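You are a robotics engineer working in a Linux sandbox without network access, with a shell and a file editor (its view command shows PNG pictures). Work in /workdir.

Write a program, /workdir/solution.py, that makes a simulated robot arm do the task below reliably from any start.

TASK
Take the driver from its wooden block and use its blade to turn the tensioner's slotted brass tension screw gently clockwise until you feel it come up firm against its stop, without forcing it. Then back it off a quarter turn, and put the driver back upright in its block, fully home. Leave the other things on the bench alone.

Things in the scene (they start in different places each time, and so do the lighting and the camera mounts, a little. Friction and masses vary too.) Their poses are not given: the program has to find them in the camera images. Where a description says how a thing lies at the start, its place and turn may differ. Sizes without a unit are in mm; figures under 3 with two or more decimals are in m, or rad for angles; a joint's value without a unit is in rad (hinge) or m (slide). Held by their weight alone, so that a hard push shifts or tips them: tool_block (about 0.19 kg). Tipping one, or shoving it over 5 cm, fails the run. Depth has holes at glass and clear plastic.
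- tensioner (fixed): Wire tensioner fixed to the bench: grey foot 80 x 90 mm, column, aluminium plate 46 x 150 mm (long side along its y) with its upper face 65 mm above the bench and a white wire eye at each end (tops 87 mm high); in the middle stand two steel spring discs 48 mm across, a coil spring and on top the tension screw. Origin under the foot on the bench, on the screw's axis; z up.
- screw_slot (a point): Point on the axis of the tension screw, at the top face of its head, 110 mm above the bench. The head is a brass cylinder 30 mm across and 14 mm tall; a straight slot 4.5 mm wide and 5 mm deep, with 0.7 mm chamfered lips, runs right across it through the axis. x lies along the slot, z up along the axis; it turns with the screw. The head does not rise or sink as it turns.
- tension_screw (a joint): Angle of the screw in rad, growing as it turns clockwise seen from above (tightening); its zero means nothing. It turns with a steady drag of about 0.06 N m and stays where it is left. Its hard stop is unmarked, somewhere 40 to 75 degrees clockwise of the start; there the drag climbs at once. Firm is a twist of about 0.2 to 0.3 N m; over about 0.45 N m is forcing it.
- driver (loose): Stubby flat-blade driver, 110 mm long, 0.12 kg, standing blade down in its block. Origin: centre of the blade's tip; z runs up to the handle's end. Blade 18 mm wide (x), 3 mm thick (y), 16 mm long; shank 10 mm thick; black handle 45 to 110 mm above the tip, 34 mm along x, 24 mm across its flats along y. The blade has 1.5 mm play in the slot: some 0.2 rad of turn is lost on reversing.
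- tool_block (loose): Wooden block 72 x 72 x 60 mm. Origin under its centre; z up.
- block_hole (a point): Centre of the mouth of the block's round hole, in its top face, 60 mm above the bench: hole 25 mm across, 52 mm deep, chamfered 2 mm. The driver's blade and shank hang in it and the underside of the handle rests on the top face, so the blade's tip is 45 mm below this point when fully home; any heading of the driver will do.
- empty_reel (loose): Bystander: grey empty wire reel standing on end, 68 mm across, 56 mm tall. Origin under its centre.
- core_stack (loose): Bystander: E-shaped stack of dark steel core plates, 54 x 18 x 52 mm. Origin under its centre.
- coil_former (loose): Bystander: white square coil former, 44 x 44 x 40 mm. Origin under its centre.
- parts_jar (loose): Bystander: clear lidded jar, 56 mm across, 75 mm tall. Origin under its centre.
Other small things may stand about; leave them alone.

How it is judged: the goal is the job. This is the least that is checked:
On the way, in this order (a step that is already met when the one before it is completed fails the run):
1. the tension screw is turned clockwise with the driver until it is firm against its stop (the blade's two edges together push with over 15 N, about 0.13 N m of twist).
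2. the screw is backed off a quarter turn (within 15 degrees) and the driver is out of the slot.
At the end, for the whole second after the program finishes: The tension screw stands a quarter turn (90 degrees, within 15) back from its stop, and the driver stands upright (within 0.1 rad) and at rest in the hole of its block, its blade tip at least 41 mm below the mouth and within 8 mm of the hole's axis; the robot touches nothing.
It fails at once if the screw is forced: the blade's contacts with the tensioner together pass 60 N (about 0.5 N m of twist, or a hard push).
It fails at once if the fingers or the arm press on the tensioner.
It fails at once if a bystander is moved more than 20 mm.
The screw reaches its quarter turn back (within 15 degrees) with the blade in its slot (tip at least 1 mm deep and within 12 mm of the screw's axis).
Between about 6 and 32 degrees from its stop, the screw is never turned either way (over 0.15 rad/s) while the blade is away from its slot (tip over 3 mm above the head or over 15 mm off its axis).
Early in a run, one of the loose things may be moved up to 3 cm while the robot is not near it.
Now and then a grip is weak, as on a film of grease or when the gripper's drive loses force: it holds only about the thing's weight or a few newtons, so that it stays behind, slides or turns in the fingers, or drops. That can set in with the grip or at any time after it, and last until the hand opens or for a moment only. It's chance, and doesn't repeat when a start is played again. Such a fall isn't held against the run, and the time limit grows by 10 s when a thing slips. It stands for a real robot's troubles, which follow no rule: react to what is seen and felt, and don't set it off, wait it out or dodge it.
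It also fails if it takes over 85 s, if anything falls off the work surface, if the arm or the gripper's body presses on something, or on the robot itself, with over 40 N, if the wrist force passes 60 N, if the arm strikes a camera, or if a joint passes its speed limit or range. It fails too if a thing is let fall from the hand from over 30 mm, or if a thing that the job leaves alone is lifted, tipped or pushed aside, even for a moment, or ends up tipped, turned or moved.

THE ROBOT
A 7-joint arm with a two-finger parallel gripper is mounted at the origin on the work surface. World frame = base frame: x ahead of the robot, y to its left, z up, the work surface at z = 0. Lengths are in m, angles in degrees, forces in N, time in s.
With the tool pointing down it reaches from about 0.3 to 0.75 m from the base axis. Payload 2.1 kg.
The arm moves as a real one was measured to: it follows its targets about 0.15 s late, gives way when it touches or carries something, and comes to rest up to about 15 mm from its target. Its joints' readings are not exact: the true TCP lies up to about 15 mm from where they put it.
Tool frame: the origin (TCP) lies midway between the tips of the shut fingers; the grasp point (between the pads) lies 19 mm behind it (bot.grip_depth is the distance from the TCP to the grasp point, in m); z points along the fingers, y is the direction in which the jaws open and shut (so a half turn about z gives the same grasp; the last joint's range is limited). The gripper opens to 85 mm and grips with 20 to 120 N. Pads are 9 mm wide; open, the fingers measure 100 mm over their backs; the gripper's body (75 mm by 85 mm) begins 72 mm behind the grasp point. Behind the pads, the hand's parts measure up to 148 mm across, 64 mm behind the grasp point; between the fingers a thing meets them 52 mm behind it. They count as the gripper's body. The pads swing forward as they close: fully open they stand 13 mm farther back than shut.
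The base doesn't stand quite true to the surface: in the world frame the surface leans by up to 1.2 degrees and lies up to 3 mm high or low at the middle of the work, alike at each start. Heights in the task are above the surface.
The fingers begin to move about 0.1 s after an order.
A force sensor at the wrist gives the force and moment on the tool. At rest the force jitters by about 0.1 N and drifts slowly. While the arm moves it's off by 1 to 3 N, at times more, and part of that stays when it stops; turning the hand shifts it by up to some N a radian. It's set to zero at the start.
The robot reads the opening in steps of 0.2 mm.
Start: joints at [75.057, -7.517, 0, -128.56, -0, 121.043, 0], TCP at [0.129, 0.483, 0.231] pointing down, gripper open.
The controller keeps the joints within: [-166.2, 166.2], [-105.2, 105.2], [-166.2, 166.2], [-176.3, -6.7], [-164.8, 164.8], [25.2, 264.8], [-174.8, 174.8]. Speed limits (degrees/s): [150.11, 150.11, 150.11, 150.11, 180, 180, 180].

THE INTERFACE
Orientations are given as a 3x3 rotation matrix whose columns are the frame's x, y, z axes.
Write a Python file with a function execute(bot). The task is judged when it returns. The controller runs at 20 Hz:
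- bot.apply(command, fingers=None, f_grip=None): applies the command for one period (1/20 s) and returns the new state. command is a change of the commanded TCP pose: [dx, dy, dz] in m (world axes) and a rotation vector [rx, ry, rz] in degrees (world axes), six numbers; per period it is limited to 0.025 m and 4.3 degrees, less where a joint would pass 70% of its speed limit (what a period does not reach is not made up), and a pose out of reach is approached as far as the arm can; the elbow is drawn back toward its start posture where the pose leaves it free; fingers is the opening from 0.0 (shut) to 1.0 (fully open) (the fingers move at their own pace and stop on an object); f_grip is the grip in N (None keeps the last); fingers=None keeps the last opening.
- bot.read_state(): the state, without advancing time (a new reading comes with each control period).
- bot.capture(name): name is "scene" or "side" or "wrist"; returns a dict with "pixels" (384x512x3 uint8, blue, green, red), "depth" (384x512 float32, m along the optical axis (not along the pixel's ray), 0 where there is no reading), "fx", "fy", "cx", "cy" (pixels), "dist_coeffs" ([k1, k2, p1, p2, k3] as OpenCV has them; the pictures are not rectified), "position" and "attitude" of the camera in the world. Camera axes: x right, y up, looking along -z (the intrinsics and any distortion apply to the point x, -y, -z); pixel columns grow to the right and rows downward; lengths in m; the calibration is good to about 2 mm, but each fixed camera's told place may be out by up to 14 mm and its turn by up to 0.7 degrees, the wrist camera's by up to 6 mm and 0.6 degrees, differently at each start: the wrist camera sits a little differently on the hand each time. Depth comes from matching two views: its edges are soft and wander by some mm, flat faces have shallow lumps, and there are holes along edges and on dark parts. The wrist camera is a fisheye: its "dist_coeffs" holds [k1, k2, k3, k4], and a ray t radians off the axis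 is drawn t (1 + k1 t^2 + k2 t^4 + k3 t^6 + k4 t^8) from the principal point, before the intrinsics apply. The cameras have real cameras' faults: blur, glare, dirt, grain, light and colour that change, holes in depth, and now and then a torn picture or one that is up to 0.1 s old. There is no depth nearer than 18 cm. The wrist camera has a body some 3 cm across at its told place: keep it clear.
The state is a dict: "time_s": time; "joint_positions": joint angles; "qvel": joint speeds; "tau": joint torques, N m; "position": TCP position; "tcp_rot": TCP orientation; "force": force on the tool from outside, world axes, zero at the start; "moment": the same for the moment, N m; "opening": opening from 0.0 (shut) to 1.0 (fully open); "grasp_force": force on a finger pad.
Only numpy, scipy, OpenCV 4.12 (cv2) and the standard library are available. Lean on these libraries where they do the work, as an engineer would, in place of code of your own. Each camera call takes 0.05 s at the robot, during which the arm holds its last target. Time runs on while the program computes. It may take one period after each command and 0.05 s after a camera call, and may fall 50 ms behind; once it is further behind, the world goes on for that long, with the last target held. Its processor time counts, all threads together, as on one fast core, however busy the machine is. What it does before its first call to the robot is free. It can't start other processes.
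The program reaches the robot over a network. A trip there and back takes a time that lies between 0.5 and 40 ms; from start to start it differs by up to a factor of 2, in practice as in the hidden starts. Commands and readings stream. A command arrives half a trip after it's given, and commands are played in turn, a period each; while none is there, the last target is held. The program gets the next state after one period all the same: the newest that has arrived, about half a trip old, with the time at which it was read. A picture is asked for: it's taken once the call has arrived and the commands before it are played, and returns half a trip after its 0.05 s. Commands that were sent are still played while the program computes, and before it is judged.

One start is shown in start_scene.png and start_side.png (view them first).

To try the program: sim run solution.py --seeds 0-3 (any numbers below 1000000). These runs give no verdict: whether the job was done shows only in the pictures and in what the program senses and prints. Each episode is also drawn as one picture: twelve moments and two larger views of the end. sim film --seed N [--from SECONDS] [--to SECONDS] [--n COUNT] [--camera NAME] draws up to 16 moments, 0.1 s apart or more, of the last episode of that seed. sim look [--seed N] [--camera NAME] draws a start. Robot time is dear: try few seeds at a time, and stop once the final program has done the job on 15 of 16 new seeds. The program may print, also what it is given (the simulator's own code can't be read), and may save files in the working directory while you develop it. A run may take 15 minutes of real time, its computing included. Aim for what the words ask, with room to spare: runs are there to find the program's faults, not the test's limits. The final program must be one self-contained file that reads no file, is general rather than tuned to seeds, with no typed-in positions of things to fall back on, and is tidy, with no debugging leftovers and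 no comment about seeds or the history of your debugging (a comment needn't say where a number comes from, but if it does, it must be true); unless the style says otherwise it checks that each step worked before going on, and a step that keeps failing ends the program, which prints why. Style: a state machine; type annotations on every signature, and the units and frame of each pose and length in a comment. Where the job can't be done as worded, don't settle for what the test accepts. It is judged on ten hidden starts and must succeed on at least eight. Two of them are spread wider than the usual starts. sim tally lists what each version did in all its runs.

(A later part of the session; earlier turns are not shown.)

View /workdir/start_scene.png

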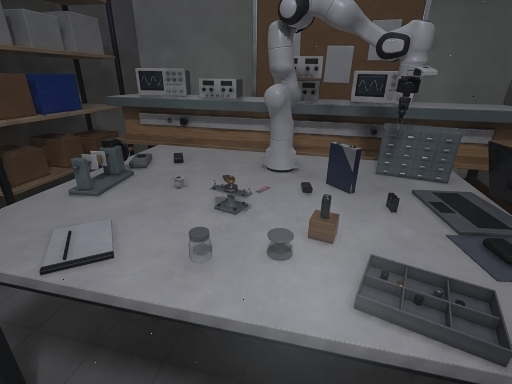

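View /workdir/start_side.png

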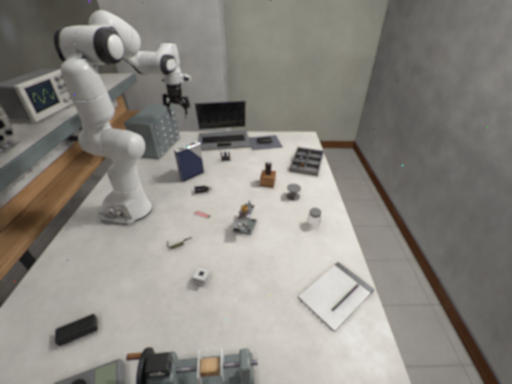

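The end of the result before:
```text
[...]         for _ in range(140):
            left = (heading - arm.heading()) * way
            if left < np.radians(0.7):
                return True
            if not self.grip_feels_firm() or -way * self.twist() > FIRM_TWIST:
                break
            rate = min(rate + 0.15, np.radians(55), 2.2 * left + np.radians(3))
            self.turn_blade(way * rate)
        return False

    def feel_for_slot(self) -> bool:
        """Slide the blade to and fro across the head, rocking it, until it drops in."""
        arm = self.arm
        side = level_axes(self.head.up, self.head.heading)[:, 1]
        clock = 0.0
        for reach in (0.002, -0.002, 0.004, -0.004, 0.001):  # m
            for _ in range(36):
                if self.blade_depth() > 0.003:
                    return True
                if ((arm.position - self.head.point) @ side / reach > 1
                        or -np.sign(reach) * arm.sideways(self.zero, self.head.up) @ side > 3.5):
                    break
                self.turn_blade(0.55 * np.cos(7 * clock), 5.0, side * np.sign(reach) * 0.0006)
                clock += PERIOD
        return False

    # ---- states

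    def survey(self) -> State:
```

```bash
cd /workdir && wc -l solution.py && sim run solution.py --seeds 100-103
```

```text
1530 solution.py
seed 100: ran (54.01 s, 0.06 s of it while the program computed)
  peaks (forces smoothed over 0.04 s; joint_speed as a share of its limit): {'wrist_N': 5.41, 'joint_speed': 0.55}
  printed:
    24.7 s: the driver slipped in the fingers; going to REGRIP
    36.6 s: firm at 0.25 N m, 70 degrees from the start
    41.8 s: the slot stands 90 degrees back from the stop
    Done: the screw is a quarter turn back from its stop and the driver is home.
seed 101: ran (50.71 s, 0.23 s of it while the program computed)
  peaks (forces smoothed over 0.04 s; joint_speed as a share of its limit): {'wrist_N': 7.7, 'joint_speed': 0.56}
  printed:
    17.0 s: the driver slipped in the fingers; going to GRASP
    32.8 s: firm at 0.25 N m, 52 degrees from the start
    37.9 s: the slot stands 91 degrees back from the stop
    Done: the screw is a quarter turn back from its stop and the driver is home.
seed 102: ran (51.23 s, 0.2 s of it while the program computed)
  peaks (forces smoothed over 0.04 s; joint_speed as a share of its limit): {'wrist_N': 9.34, 'joint_speed': 0.44}
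  printed:
    32.2 s: firm at 0.25 N m, 62 degrees from the start
    37.6 s: the slot stands 92 degrees back from the stop
    Done: the screw is a quarter turn back from its stop and the driver is home.
seed 103: ran (52.69 s)
  peaks (forces smoothed over 0.04 s; joint_speed as a share of its limit): {'wrist_N': 5.52, 'joint_speed': 0.44}
  printed:
    34.7 s: firm at 0.25 N m, 74 degrees from the start
    40.0 s: the slot stands 90 degrees back from the stop
    Done: the screw is a quarter turn back from its stop and the driver is home.
seed 100 drawn, picture: /workdir/pics/film_40_100.png
seed 101 drawn, picture: /workdir/pics/film_40_101.png
seed 102 drawn, picture: /workdir/pics/film_40_102.png
seed 103 drawn, picture: /workdir/pics/film_40_103.png
4 run
```

View /workdir/pics/film_40_100.png

```bash
cd /workdir && sim run solution.py --seeds 104-107
```

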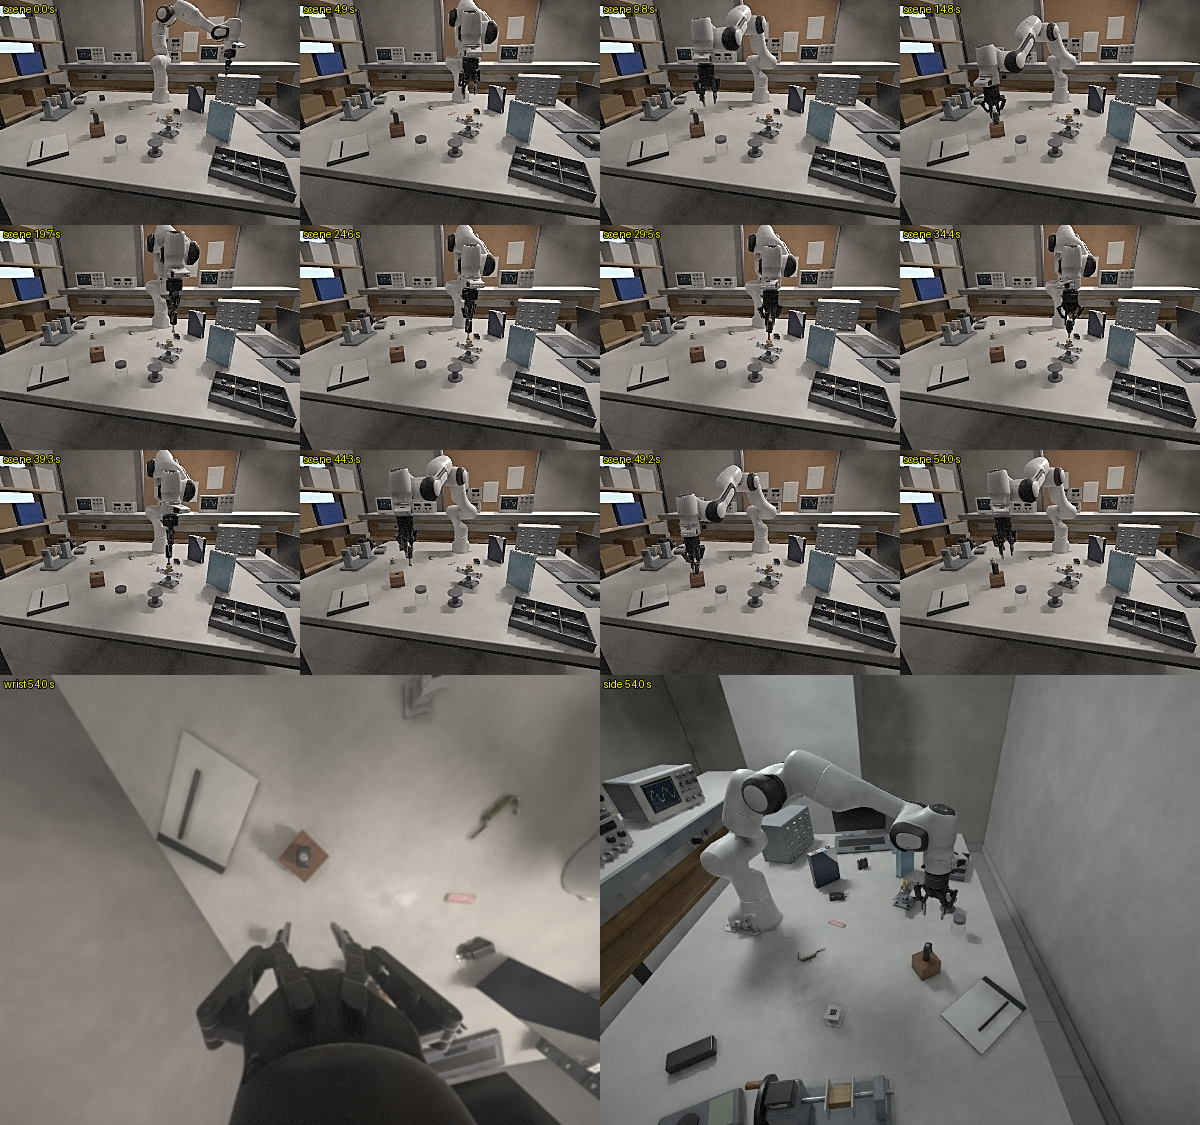

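```text
seed 104: ran (45.99 s, 0.21 s of it while the program computed)
  peaks (forces smoothed over 0.04 s; joint_speed as a share of its limit): {'wrist_N': 5.27, 'joint_speed': 0.44}
  printed:
    28.4 s: firm at 0.25 N m, 52 degrees from the start
    33.4 s: the slot stands 90 degrees back from the stop
    Done: the screw is a quarter turn back from its stop and the driver is home.
seed 105: ran (50.56 s, 0.21 s of it while the program computed)
  peaks (forces smoothed over 0.04 s; joint_speed as a share of its limit): {'wrist_N': 5.72, 'joint_speed': 0.44}
  printed:
    31.9 s: firm at 0.26 N m, 58 degrees from the start
    37.1 s: the slot stands 92 degrees back from the stop
    Done: the screw is a quarter turn back from its stop and the driver is home.
seed 106: ran (55.42 s, 0.23 s of it while the program computed)
  peaks (forces smoothed over 0.04 s; joint_speed as a share of its limit): {'wrist_N': 8.37, 'joint_speed': 0.44}
  printed:
    36.3 s: firm at 0.25 N m, 71 degrees from the start
    41.6 s: the slot stands 90 degrees back from the stop
    Done: the screw is a quarter turn back from its stop and the driver is home.
seed 107: ran (49.09 s, 0.2 s of it while the program computed)
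  peaks (forces smoothed over 0.04 s; joint_speed as a share of its limit): {'wrist_N': 6.32, 'joint_speed': 0.44}
  printed:
    30.8 s: firm at 0.25 N m, 59 degrees from the start
    35.8 s: the slot stands 89 degrees back from the stop
    Done: the screw is a quarter turn back from its stop and the driver is home.
seed 104 drawn, picture: /workdir/pics/film_44_104.png
seed 105 drawn, picture: /workdir/pics/film_44_105.png
seed 106 drawn, picture: /workdir/pics/film_44_106.png
seed 107 drawn, picture: /workdir/pics/film_44_107.png
4 run
```

```bash
cd /workdir && sim run solution.py --seeds 108-111
```

```text
seed 108: ran (52.42 s, 0.25 s of it while the program computed)
  peaks (forces smoothed over 0.04 s; joint_speed as a share of its limit): {'wrist_N': 6.85, 'joint_speed': 0.43}
  printed:
    33.9 s: firm at 0.26 N m, 66 degrees from the start
    39.1 s: the slot stands 91 degrees back from the stop
    Done: the screw is a quarter turn back from its stop and the driver is home.
seed 109: ran (54.15 s, 0.21 s of it while the program computed)
  peaks (forces smoothed over 0.04 s; joint_speed as a share of its limit): {'wrist_N': 7.45, 'joint_speed': 0.52}
  printed:
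    19.3 s: the driver slipped in the fingers; going to GRASP
    35.9 s: firm at 0.25 N m, 52 degrees from the start
    41.0 s: the slot stands 91 degrees back from the stop
    Done: the screw is a quarter turn back from its stop and the driver is home.
seed 110: ran (48.27 s, 0.3 s of it while the program computed)
  peaks (forces smoothed over 0.04 s; joint_speed as a share of its limit): {'wrist_N': 7.43, 'joint_speed': 0.58}
  printed:
    30.6 s: firm at 0.26 N m, 48 degrees from the start
    35.8 s: the slot stands 91 degrees back from the stop
    Done: the screw is a quarter turn back from its stop and the driver is home.
seed 111: ran (56.46 s, 0.48 s of it while the program computed)
  peaks (forces smoothed over 0.04 s; joint_speed as a share of its limit): {'wrist_N': 7.96, 'joint_speed': 0.44}
  printed:
    19.2 s: the driver slipped in the fingers; going to GRASP
    37.3 s: firm at 0.25 N m, 62 degrees from the start
    42.4 s: the slot stands 91 degrees back from the stop
    Done: the screw is a quarter turn back from its stop and the driver is home.
seed 108 drawn, picture: /workdir/pics/film_48_108.png
seed 109 drawn, picture: /workdir/pics/film_48_109.png
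seed 110 drawn, picture: /workdir/pics/film_48_110.png
seed 111 drawn, picture: /workdir/pics/film_48_111.png
4 run
```

```bash
cd /workdir && sim run solution.py --seeds 112-115
```

```text
seed 112: ran (50.36 s)
  peaks (forces smoothed over 0.04 s; joint_speed as a share of its limit): {'wrist_N': 5.13, 'joint_speed': 0.44}
  printed:
    31.8 s: firm at 0.25 N m, 59 degrees from the start
    37.0 s: the slot stands 92 degrees back from the stop
    Done: the screw is a quarter turn back from its stop and the driver is home.
seed 113: ran (48.24 s, 0.24 s of it while the program computed)
  peaks (forces smoothed over 0.04 s; joint_speed as a share of its limit): {'wrist_N': 5.16, 'joint_speed': 0.44}
  printed:
    29.9 s: firm at 0.25 N m, 47 degrees from the start
    35.0 s: the slot stands 91 degrees back from the stop
    Done: the screw is a quarter turn back from its stop and the driver is home.
seed 114: ran (47.71 s, 0.23 s of it while the program computed)
  peaks (forces smoothed over 0.04 s; joint_speed as a share of its limit): {'wrist_N': 7.56, 'joint_speed': 0.44}
  printed:
    30.3 s: firm at 0.25 N m, 52 degrees from the start
    35.6 s: the slot stands 90 degrees back from the stop
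    Done: the screw is a quarter turn back from its stop and the driver is home.
seed 115: ran (52.56 s, 0.22 s of it while the program computed)
  peaks (forces smoothed over 0.04 s; joint_speed as a share of its limit): {'wrist_N': 8.83, 'joint_speed': 0.44}
  printed:
    30.8 s: firm at 0.26 N m, 50 degrees from the start
    36.5 s: the slot stands 90 degrees back from the stop
    Done: the screw is a quarter turn back from its stop and the driver is home.
seed 112 drawn, picture: /workdir/pics/film_52_112.png
seed 113 drawn, picture: /workdir/pics/film_52_113.png
seed 114 drawn, picture: /workdir/pics/film_52_114.png
seed 115 drawn, picture: /workdir/pics/film_52_115.png
4 run
```

```bash
cd /workdir && python3 -c "
import cv2,glob,numpy as np
t=[];u=[]
for s in range(100,116):
    im=cv2.imread(glob.glob(f'pics/film_*_{s}.png')[0])
    a=cv2.resize(im[675:,600:],(480,360)); cv2.putText(a,str(s),(5,40),0,0.9,(0,255,255),2); t.append(a)
    b=np.hstack([im[40:200,0:300],im[490:650,900:1200]]); cv2.putText(b,str(s),(5,20),0,0.7,(0,255,255),2); u.append(b)
cv2.imwrite('ends.png',np.vstack([np.hstack(t[i:i+4]) for i in range(0,16,4)]))
cv2.imwrite('pairs.png',np.vstack([np.hstack(u[i:i+2]) for i in range(0,16,2)]))
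"; sim tally | tail -15; grep -nE "seed|debug|TODO|open\(|print\(" solution.py; grep -nE "^(import|from)" solution.py; sed -n 1,90p solution.py
```

View /workdir/ends.png

View /workdir/pairs.png

```text
versions 1-10: 25 runs
version 11, dev14.py: 1 runs, on seeds 14; peak wrist force 7 N, highest fall 0 mm, largest shift of a thing to be left alone 0 mm
version 12, dev15.py: 1 runs, on seeds 15; peak wrist force 5 N, highest fall 0 mm, largest shift of a thing to be left alone 0 mm
version 13, dev16.py: 1 runs, on seeds 16; peak wrist force 7 N, highest fall 4 mm, largest shift of a thing to be left alone 0 mm
version 14, dev17.py: 1 runs, on seeds 17; peak wrist force 4 N, highest fall 7 mm, largest shift of a thing to be left alone 0 mm
version 15, dev18.py: 1 runs, on seeds 18; peak wrist force 8 N, highest fall 20 mm, largest shift of a thing to be left alone 0 mm
version 16, dev19.py: 1 runs, on seeds 19; peak wrist force 8 N, highest fall 0 mm, largest shift of a thing to be left alone 0 mm
version 17, dev20.py: 1 runs, on seeds 20; peak wrist force 7 N, highest fall 0 mm, largest shift of a thing to be left alone 0 mm
version 18, dev21.py: 1 runs, on seeds 21; peak wrist force 6 N, highest fall 0 mm, largest shift of a thing to be left alone 0 mm
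version 19, dev22.py: 1 runs, on seeds 22; peak wrist force 8 N, highest fall 124 mm, largest shift of a thing to be left alone 6 mm
version 20, dev23.py: 1 runs, on seeds 23; peak wrist force 9 N, highest fall 126 mm, largest shift of a thing to be left alone 0 mm
version 21, dev24.py: 1 runs, on seeds 24; peak wrist force 8 N, highest fall 98 mm, largest shift of a thing to be left alone 0 mm
version 22, solution.py as it stands: 16 runs, on seeds 100-115; peak wrist force 9 N, highest fall 0 mm, largest shift of a thing to be left alone 0 mm
932:        print(f"{self.arm.time:.1f} s: {why}; going to {state.name}")
1304:        print(f"{self.arm.time:.1f} s: the slot stands {np.degrees(backed):.0f} degrees back from the stop")
1375:        print(f"{arm.time:.1f} s: firm at {self.twist(4):.2f} N m, {np.degrees(turned):.0f} degrees from the start")
1528:        print("Done: the screw is a quarter turn back from its stop and the driver is home.")
1530:        print(f"Gave up: {why}")
17:from __future__ import annotations
19:from collections import Counter, deque
20:from dataclasses import dataclass
21:from enum import Enum, auto
22:from functools import lru_cache
23:from typing import Any, Callable, Iterator
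25:import cv2
26:import numpy as np
27:from scipy.optimize import least_squares
28:from scipy.spatial import KDTree
29:from scipy.spatial.distance import cdist
30:from scipy.spatial.transform import Rotation
"""Set a wire tensioner with a stubby driver: up to the stop, then a quarter turn back.

Units: m, rad, N, N m and s, unless a name or comment says otherwise.
Frames:
  world  the base frame as the joint readings give it. The readings err by an amount that
         depends on the posture, so each thing is measured from the posture it is worked in.
  tool   origin at the TCP, z along the fingers, y across the jaws.
A heading is the angle of an x axis about world z; it shrinks in a clockwise turn.
An unmarked 3-vector named `up` is a unit direction in the world frame; bare lengths, offsets
and tolerances in the code are in m, in the frame of the point they are added to.

The usual course: SURVEY, MEASURE_SCREW, MEASURE_DRIVER, APPROACH, GRASP, LIFT, READ_SLOT, AIM,
SEAT, TIGHTEN, BACK_OFF, WITHDRAW, READ_SLOT, FIND_HOLE, PUT_BACK, CHECK_HOME.
A grip that gives way is taken anew where the driver can stand: GRASP in the block, REGRIP in
the slot. A driver that falls is fetched by FIND_FALLEN, PICK_UP, SET_ASIDE and STAND_UP.
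"""
from __future__ import annotations

from collections import Counter, deque
from dataclasses import dataclass
from enum import Enum, auto
from functools import lru_cache
from typing import Any, Callable, Iterator

import cv2
import numpy as np
from scipy.optimize import least_squares
from scipy.spatial import KDTree
from scipy.spatial.distance import cdist
from scipy.spatial.transform import Rotation

Array = np.ndarray

# Sizes of the things, m. Heights are above the bench.
HEAD_HEIGHT = 0.110
HEAD_RADIUS = 0.015
SLOT_DEPTH = 0.005
PLATE_HEIGHT = 0.065
BLOCK_HEIGHT = 0.060
BLOCK_HALF = 0.036
DRIVER_LENGTH = 0.110
DRIVER_WEIGHT = 1.2             # N
HOME_DEPTH = 0.045              # blade tip below the hole's mouth when fully home
HANDLE_HALF = (0.017, 0.012)    # along the driver's x and y
CAP_RADIUS = 0.006              # bright metal disc on the handle's end
# Corners of the handle that make its outline for the wrist camera: tool axes, from the cap.
TOP_CORNER = np.array([0.0165, 0.0, 0.005])
LOW_CORNER = np.array([-0.016, 0.0, 0.065])
CAP_HEIGHT = BLOCK_HEIGHT - HOME_DEPTH + DRIVER_LENGTH
# Handle, shank and blade of the driver lying on a flat: centre and half sizes, with the
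# origin in the middle of the handle, x toward the tip and z up.
DRIVER_BOXES = np.array([[0, 0, 0, 0.0325, 0.017, 0.012],
                         [0.047, 0, 0, 0.0145, 0.005, 0.005],
                         [0.0695, 0, 0, 0.008, 0.009, 0.0015]])
HANDLE_TO_TIP = DRIVER_BOXES[2, 0] + DRIVER_BOXES[2, 3]

# The hand.
PERIOD = 0.05                   # s
JAW_SPAN = 0.085                # m between the pads when fully open
JAW_READY = 0.054               # m between the pads when going around the handle
JAW_EASED = 0.031               # m between the pads when they only keep the driver from tipping
GRIP_FORCE = 80.0               # N
FULL_GRIP = 120.0               # N
GRASP_DEPTH = 0.052             # m of the TCP below the handle's end
SLIP_SHOWS = 0.0015             # m that the handle's outline must shift to count as a slip
# Balls that cover the open fingers, knuckles, body, camera and wrist: tool x, y, z and radius, m.
HAND_BALLS = np.array([[0, 0.03, -0.012, 0.007], [0, -0.03, -0.012, 0.007],
                       [0, 0.035, -0.04, 0.012], [0, -0.035, -0.04, 0.012],
                       [0, 0.052, -0.085, 0.022], [0, -0.052, -0.085, 0.022],
                       [0, 0, -0.12, 0.048], [0, 0, -0.17, 0.048], [-0.082, 0.016, -0.171, 0.03],
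                       [0, 0, -0.23, 0.065], [0, 0, -0.298, 0.07]])

# The arm: modified Denavit-Hartenberg rows (a and d in m, alpha in degrees) out to the TCP.
LINKS = ((0, 0.333, 0), (0, 0, -90), (0, 0.316, 90), (0.0825, 0, 90),
         (-0.0825, 0.384, -90), (0, 0, 90), (0.088, 0.298, 90))
# Degrees: the joints' ranges less a margin; the fifth is kept from flipping the wrist over.
JOINT_ROOM = np.array([[-150, -95, -150, -168, -125, 40, -162], [150, 95, 150, -25, 125, 235, 162]])
WRIST_RADIUS = 0.075            # m

# The screw.
FIRM_TWIST = 0.22               # N m
HALF_PLAY = 0.1                 # rad that the blade turns from mid slot until it drives
QUARTER_TURN = np.pi / 2        # rad

GRID = 0.00025                  # m per cell of a flattened picture
UP = np.array([0.0, 0.0, 1.0])  # world


class Failure(Exception):
    """The job cannot go on; the message says why."""
```

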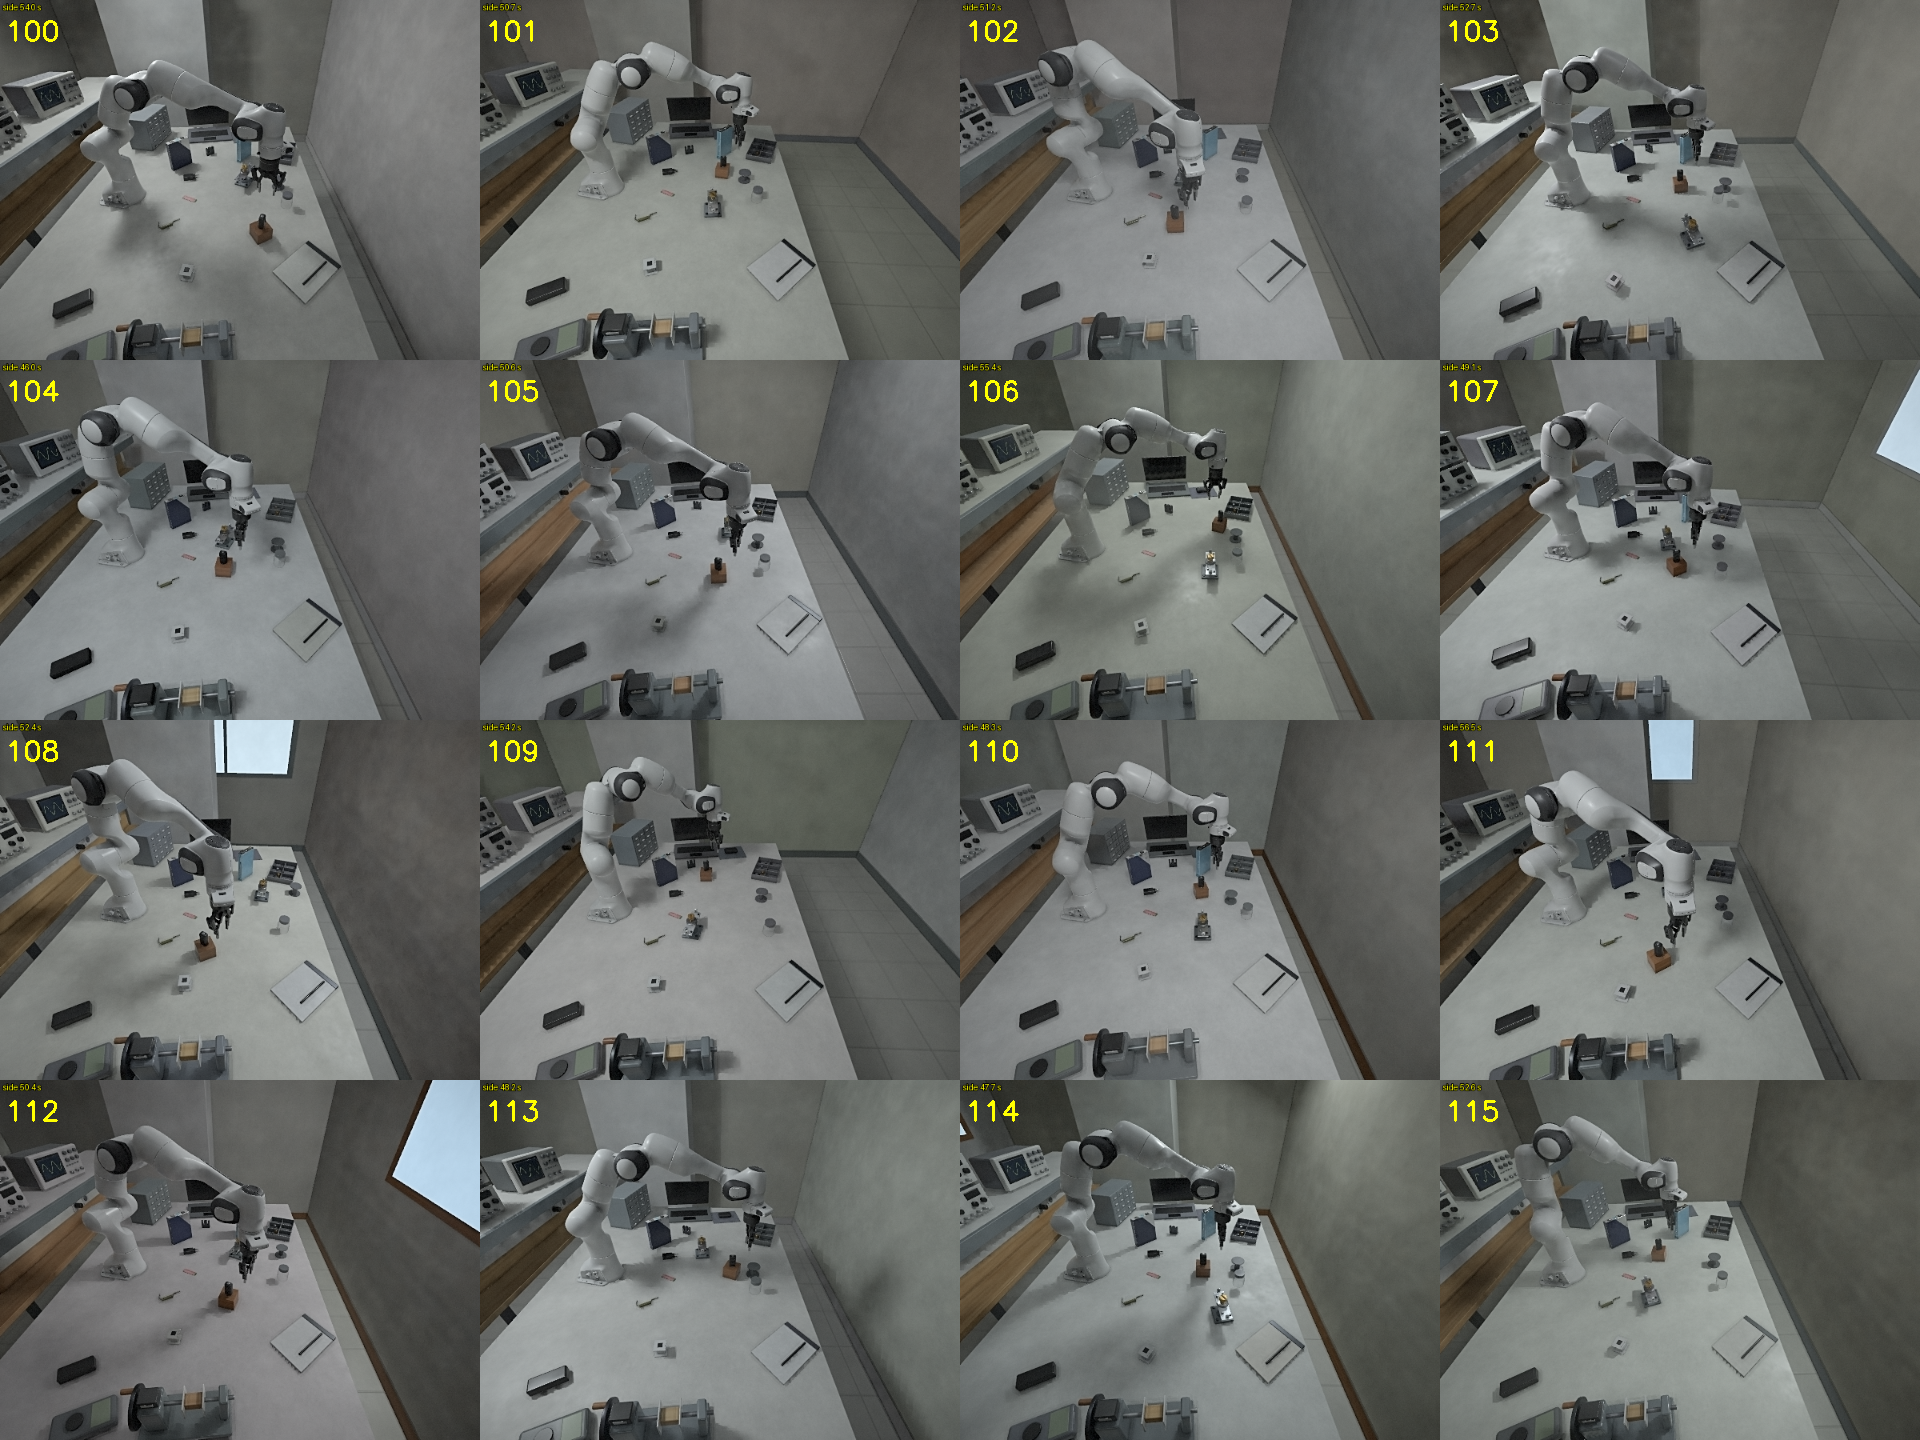

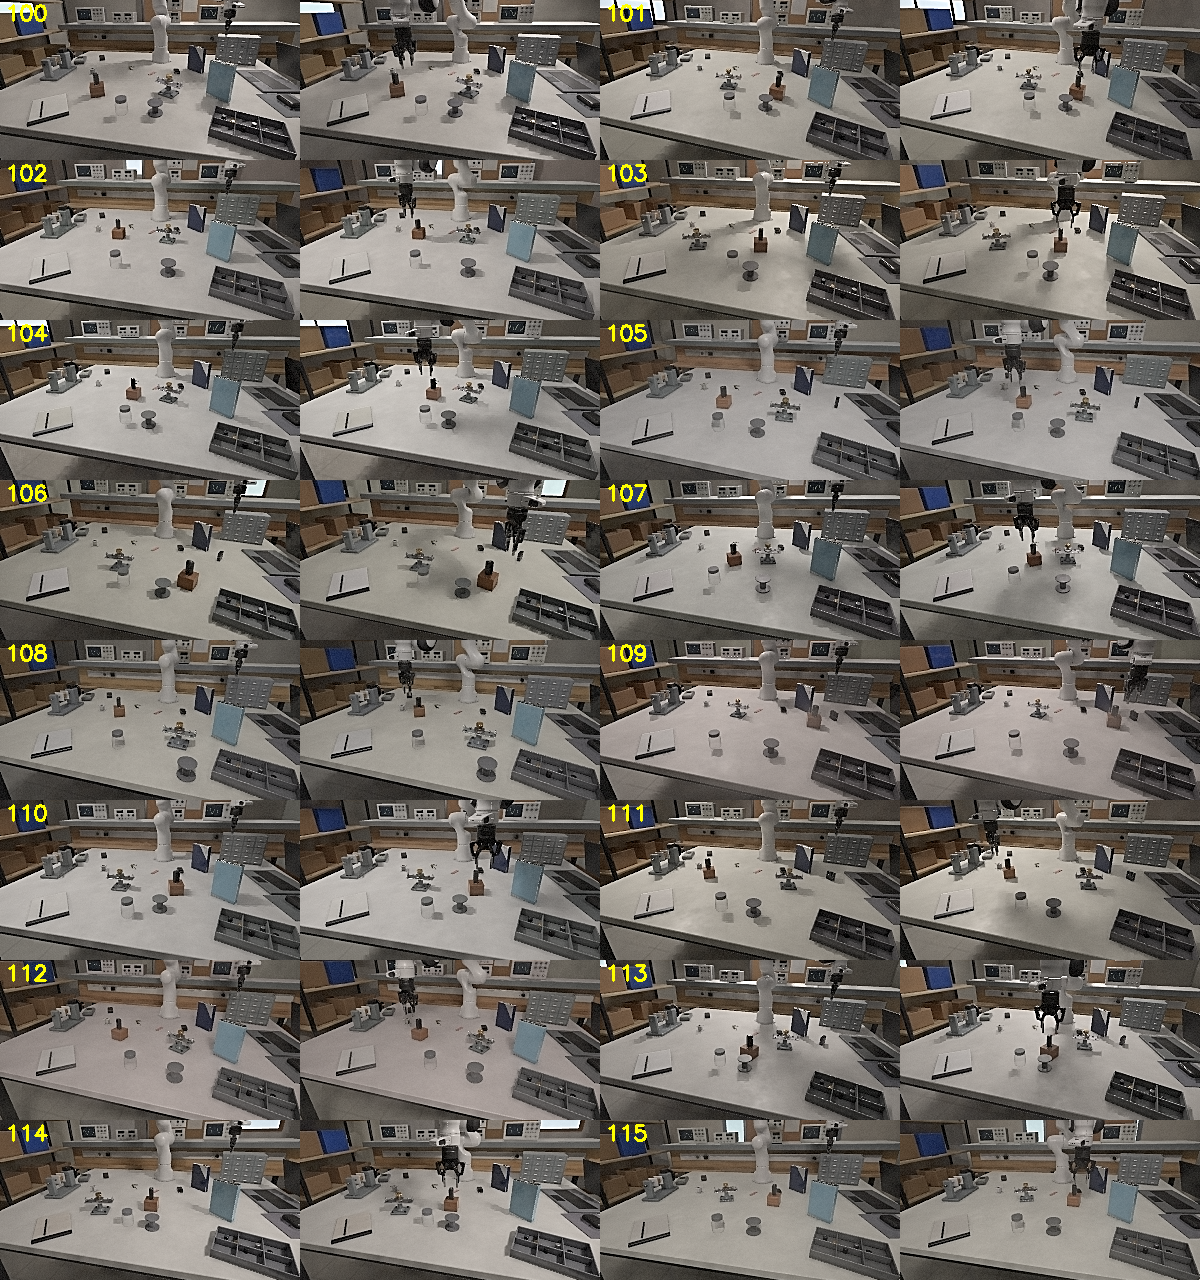

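```bash
cd /workdir && sim tally; sim tally --help 2>&1 | head -20
```

```text
versions 1-10: 25 runs
version 11, dev14.py: 1 runs, on seeds 14; peak wrist force 7 N, highest fall 0 mm, largest shift of a thing to be left alone 0 mm
version 12, dev15.py: 1 runs, on seeds 15; peak wrist force 5 N, highest fall 0 mm, largest shift of a thing to be left alone 0 mm
version 13, dev16.py: 1 runs, on seeds 16; peak wrist force 7 N, highest fall 4 mm, largest shift of a thing to be left alone 0 mm
version 14, dev17.py: 1 runs, on seeds 17; peak wrist force 4 N, highest fall 7 mm, largest shift of a thing to be left alone 0 mm
version 15, dev18.py: 1 runs, on seeds 18; peak wrist force 8 N, highest fall 20 mm, largest shift of a thing to be left alone 0 mm
version 16, dev19.py: 1 runs, on seeds 19; peak wrist force 8 N, highest fall 0 mm, largest shift of a thing to be left alone 0 mm
version 17, dev20.py: 1 runs, on seeds 20; peak wrist force 7 N, highest fall 0 mm, largest shift of a thing to be left alone 0 mm
version 18, dev21.py: 1 runs, on seeds 21; peak wrist force 6 N, highest fall 0 mm, largest shift of a thing to be left alone 0 mm
version 19, dev22.py: 1 runs, on seeds 22; peak wrist force 8 N, highest fall 124 mm, largest shift of a thing to be left alone 6 mm
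version 20, dev23.py: 1 runs, on seeds 23; peak wrist force 9 N, highest fall 126 mm, largest shift of a thing to be left alone 0 mm
version 21, dev24.py: 1 runs, on seeds 24; peak wrist force 8 N, highest fall 98 mm, largest shift of a thing to be left alone 0 mm
version 22, solution.py as it stands: 16 runs, on seeds 100-115; peak wrist force 9 N, highest fall 0 mm, largest shift of a thing to be left alone 0 mm
usage: sim tally [-h] [program]

positional arguments:
  program

options:
  -h, --help  show this help message and exit
```

```bash
cd /workdir && ls pics | grep -E "_22\.png"; sim tally dev22.py; sim film --seed 22 --n 16 --camera side
```

```text
film_34_22.png
versions 1-10: 25 runs
version 11, dev14.py: 1 runs, on seeds 14; peak wrist force 7 N, highest fall 0 mm, largest shift of a thing to be left alone 0 mm
version 12, dev15.py: 1 runs, on seeds 15; peak wrist force 5 N, highest fall 0 mm, largest shift of a thing to be left alone 0 mm
version 13, dev16.py: 1 runs, on seeds 16; peak wrist force 7 N, highest fall 4 mm, largest shift of a thing to be left alone 0 mm
version 14, dev17.py: 1 runs, on seeds 17; peak wrist force 4 N, highest fall 7 mm, largest shift of a thing to be left alone 0 mm
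version 15, dev18.py: 1 runs, on seeds 18; peak wrist force 8 N, highest fall 20 mm, largest shift of a thing to be left alone 0 mm
version 16, dev19.py: 1 runs, on seeds 19; peak wrist force 8 N, highest fall 0 mm, largest shift of a thing to be left alone 0 mm
version 17, dev20.py: 1 runs, on seeds 20; peak wrist force 7 N, highest fall 0 mm, largest shift of a thing to be left alone 0 mm
version 18, dev21.py: 1 runs, on seeds 21; peak wrist force 6 N, highest fall 0 mm, largest shift of a thing to be left alone 0 mm
version 19, dev22.py as it stands: 1 runs, on seeds 22; peak wrist force 8 N, highest fall 124 mm, largest shift of a thing to be left alone 6 mm
version 20, dev23.py: 1 runs, on seeds 23; peak wrist force 9 N, highest fall 126 mm, largest shift of a thing to be left alone 0 mm
version 21, dev24.py: 1 runs, on seeds 24; peak wrist force 8 N, highest fall 98 mm, largest shift of a thing to be left alone 0 mm
version 22, solution.py: 16 runs, on seeds 100-115; peak wrist force 9 N, highest fall 0 mm, largest shift of a thing to be left alone 0 mm
picture: /workdir/pics/part_1_22.png
```

View /workdir/pics/part_1_22.png

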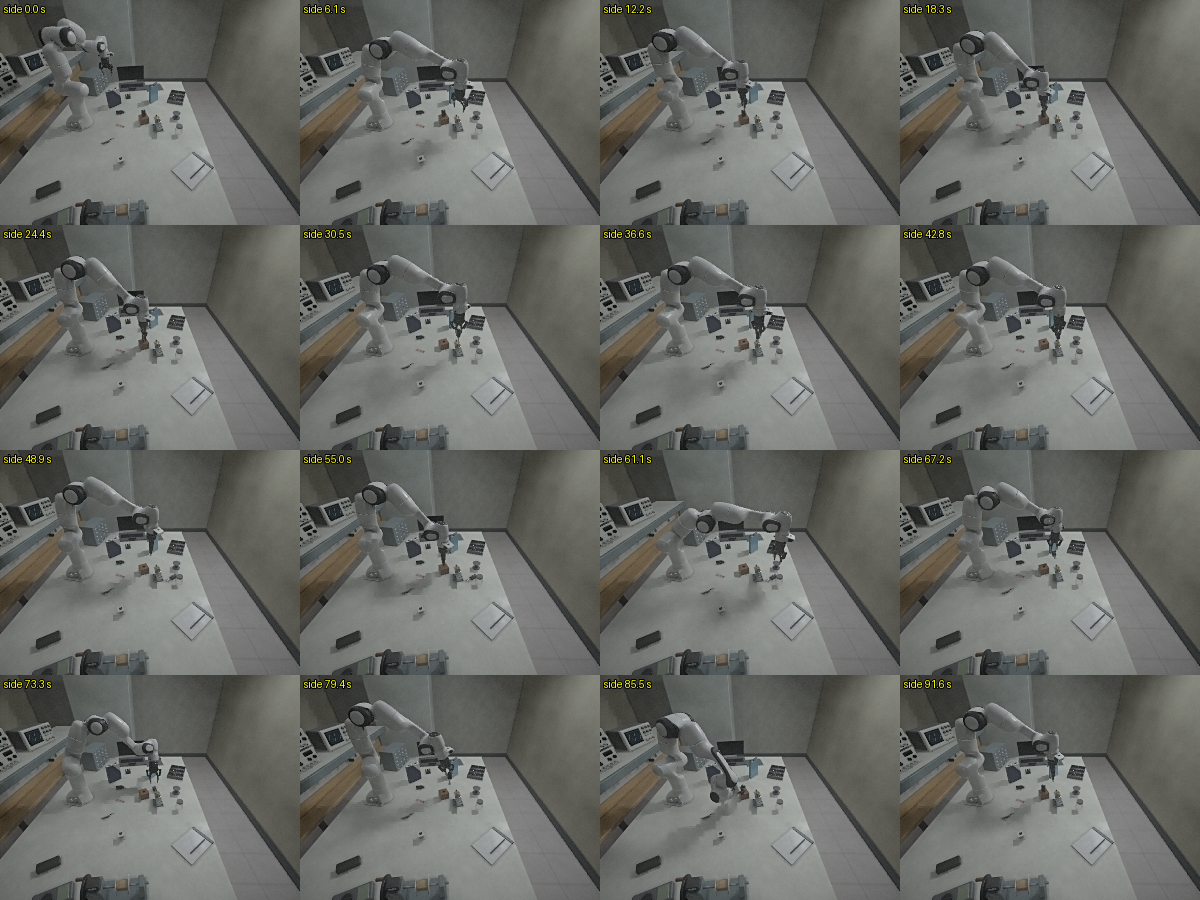

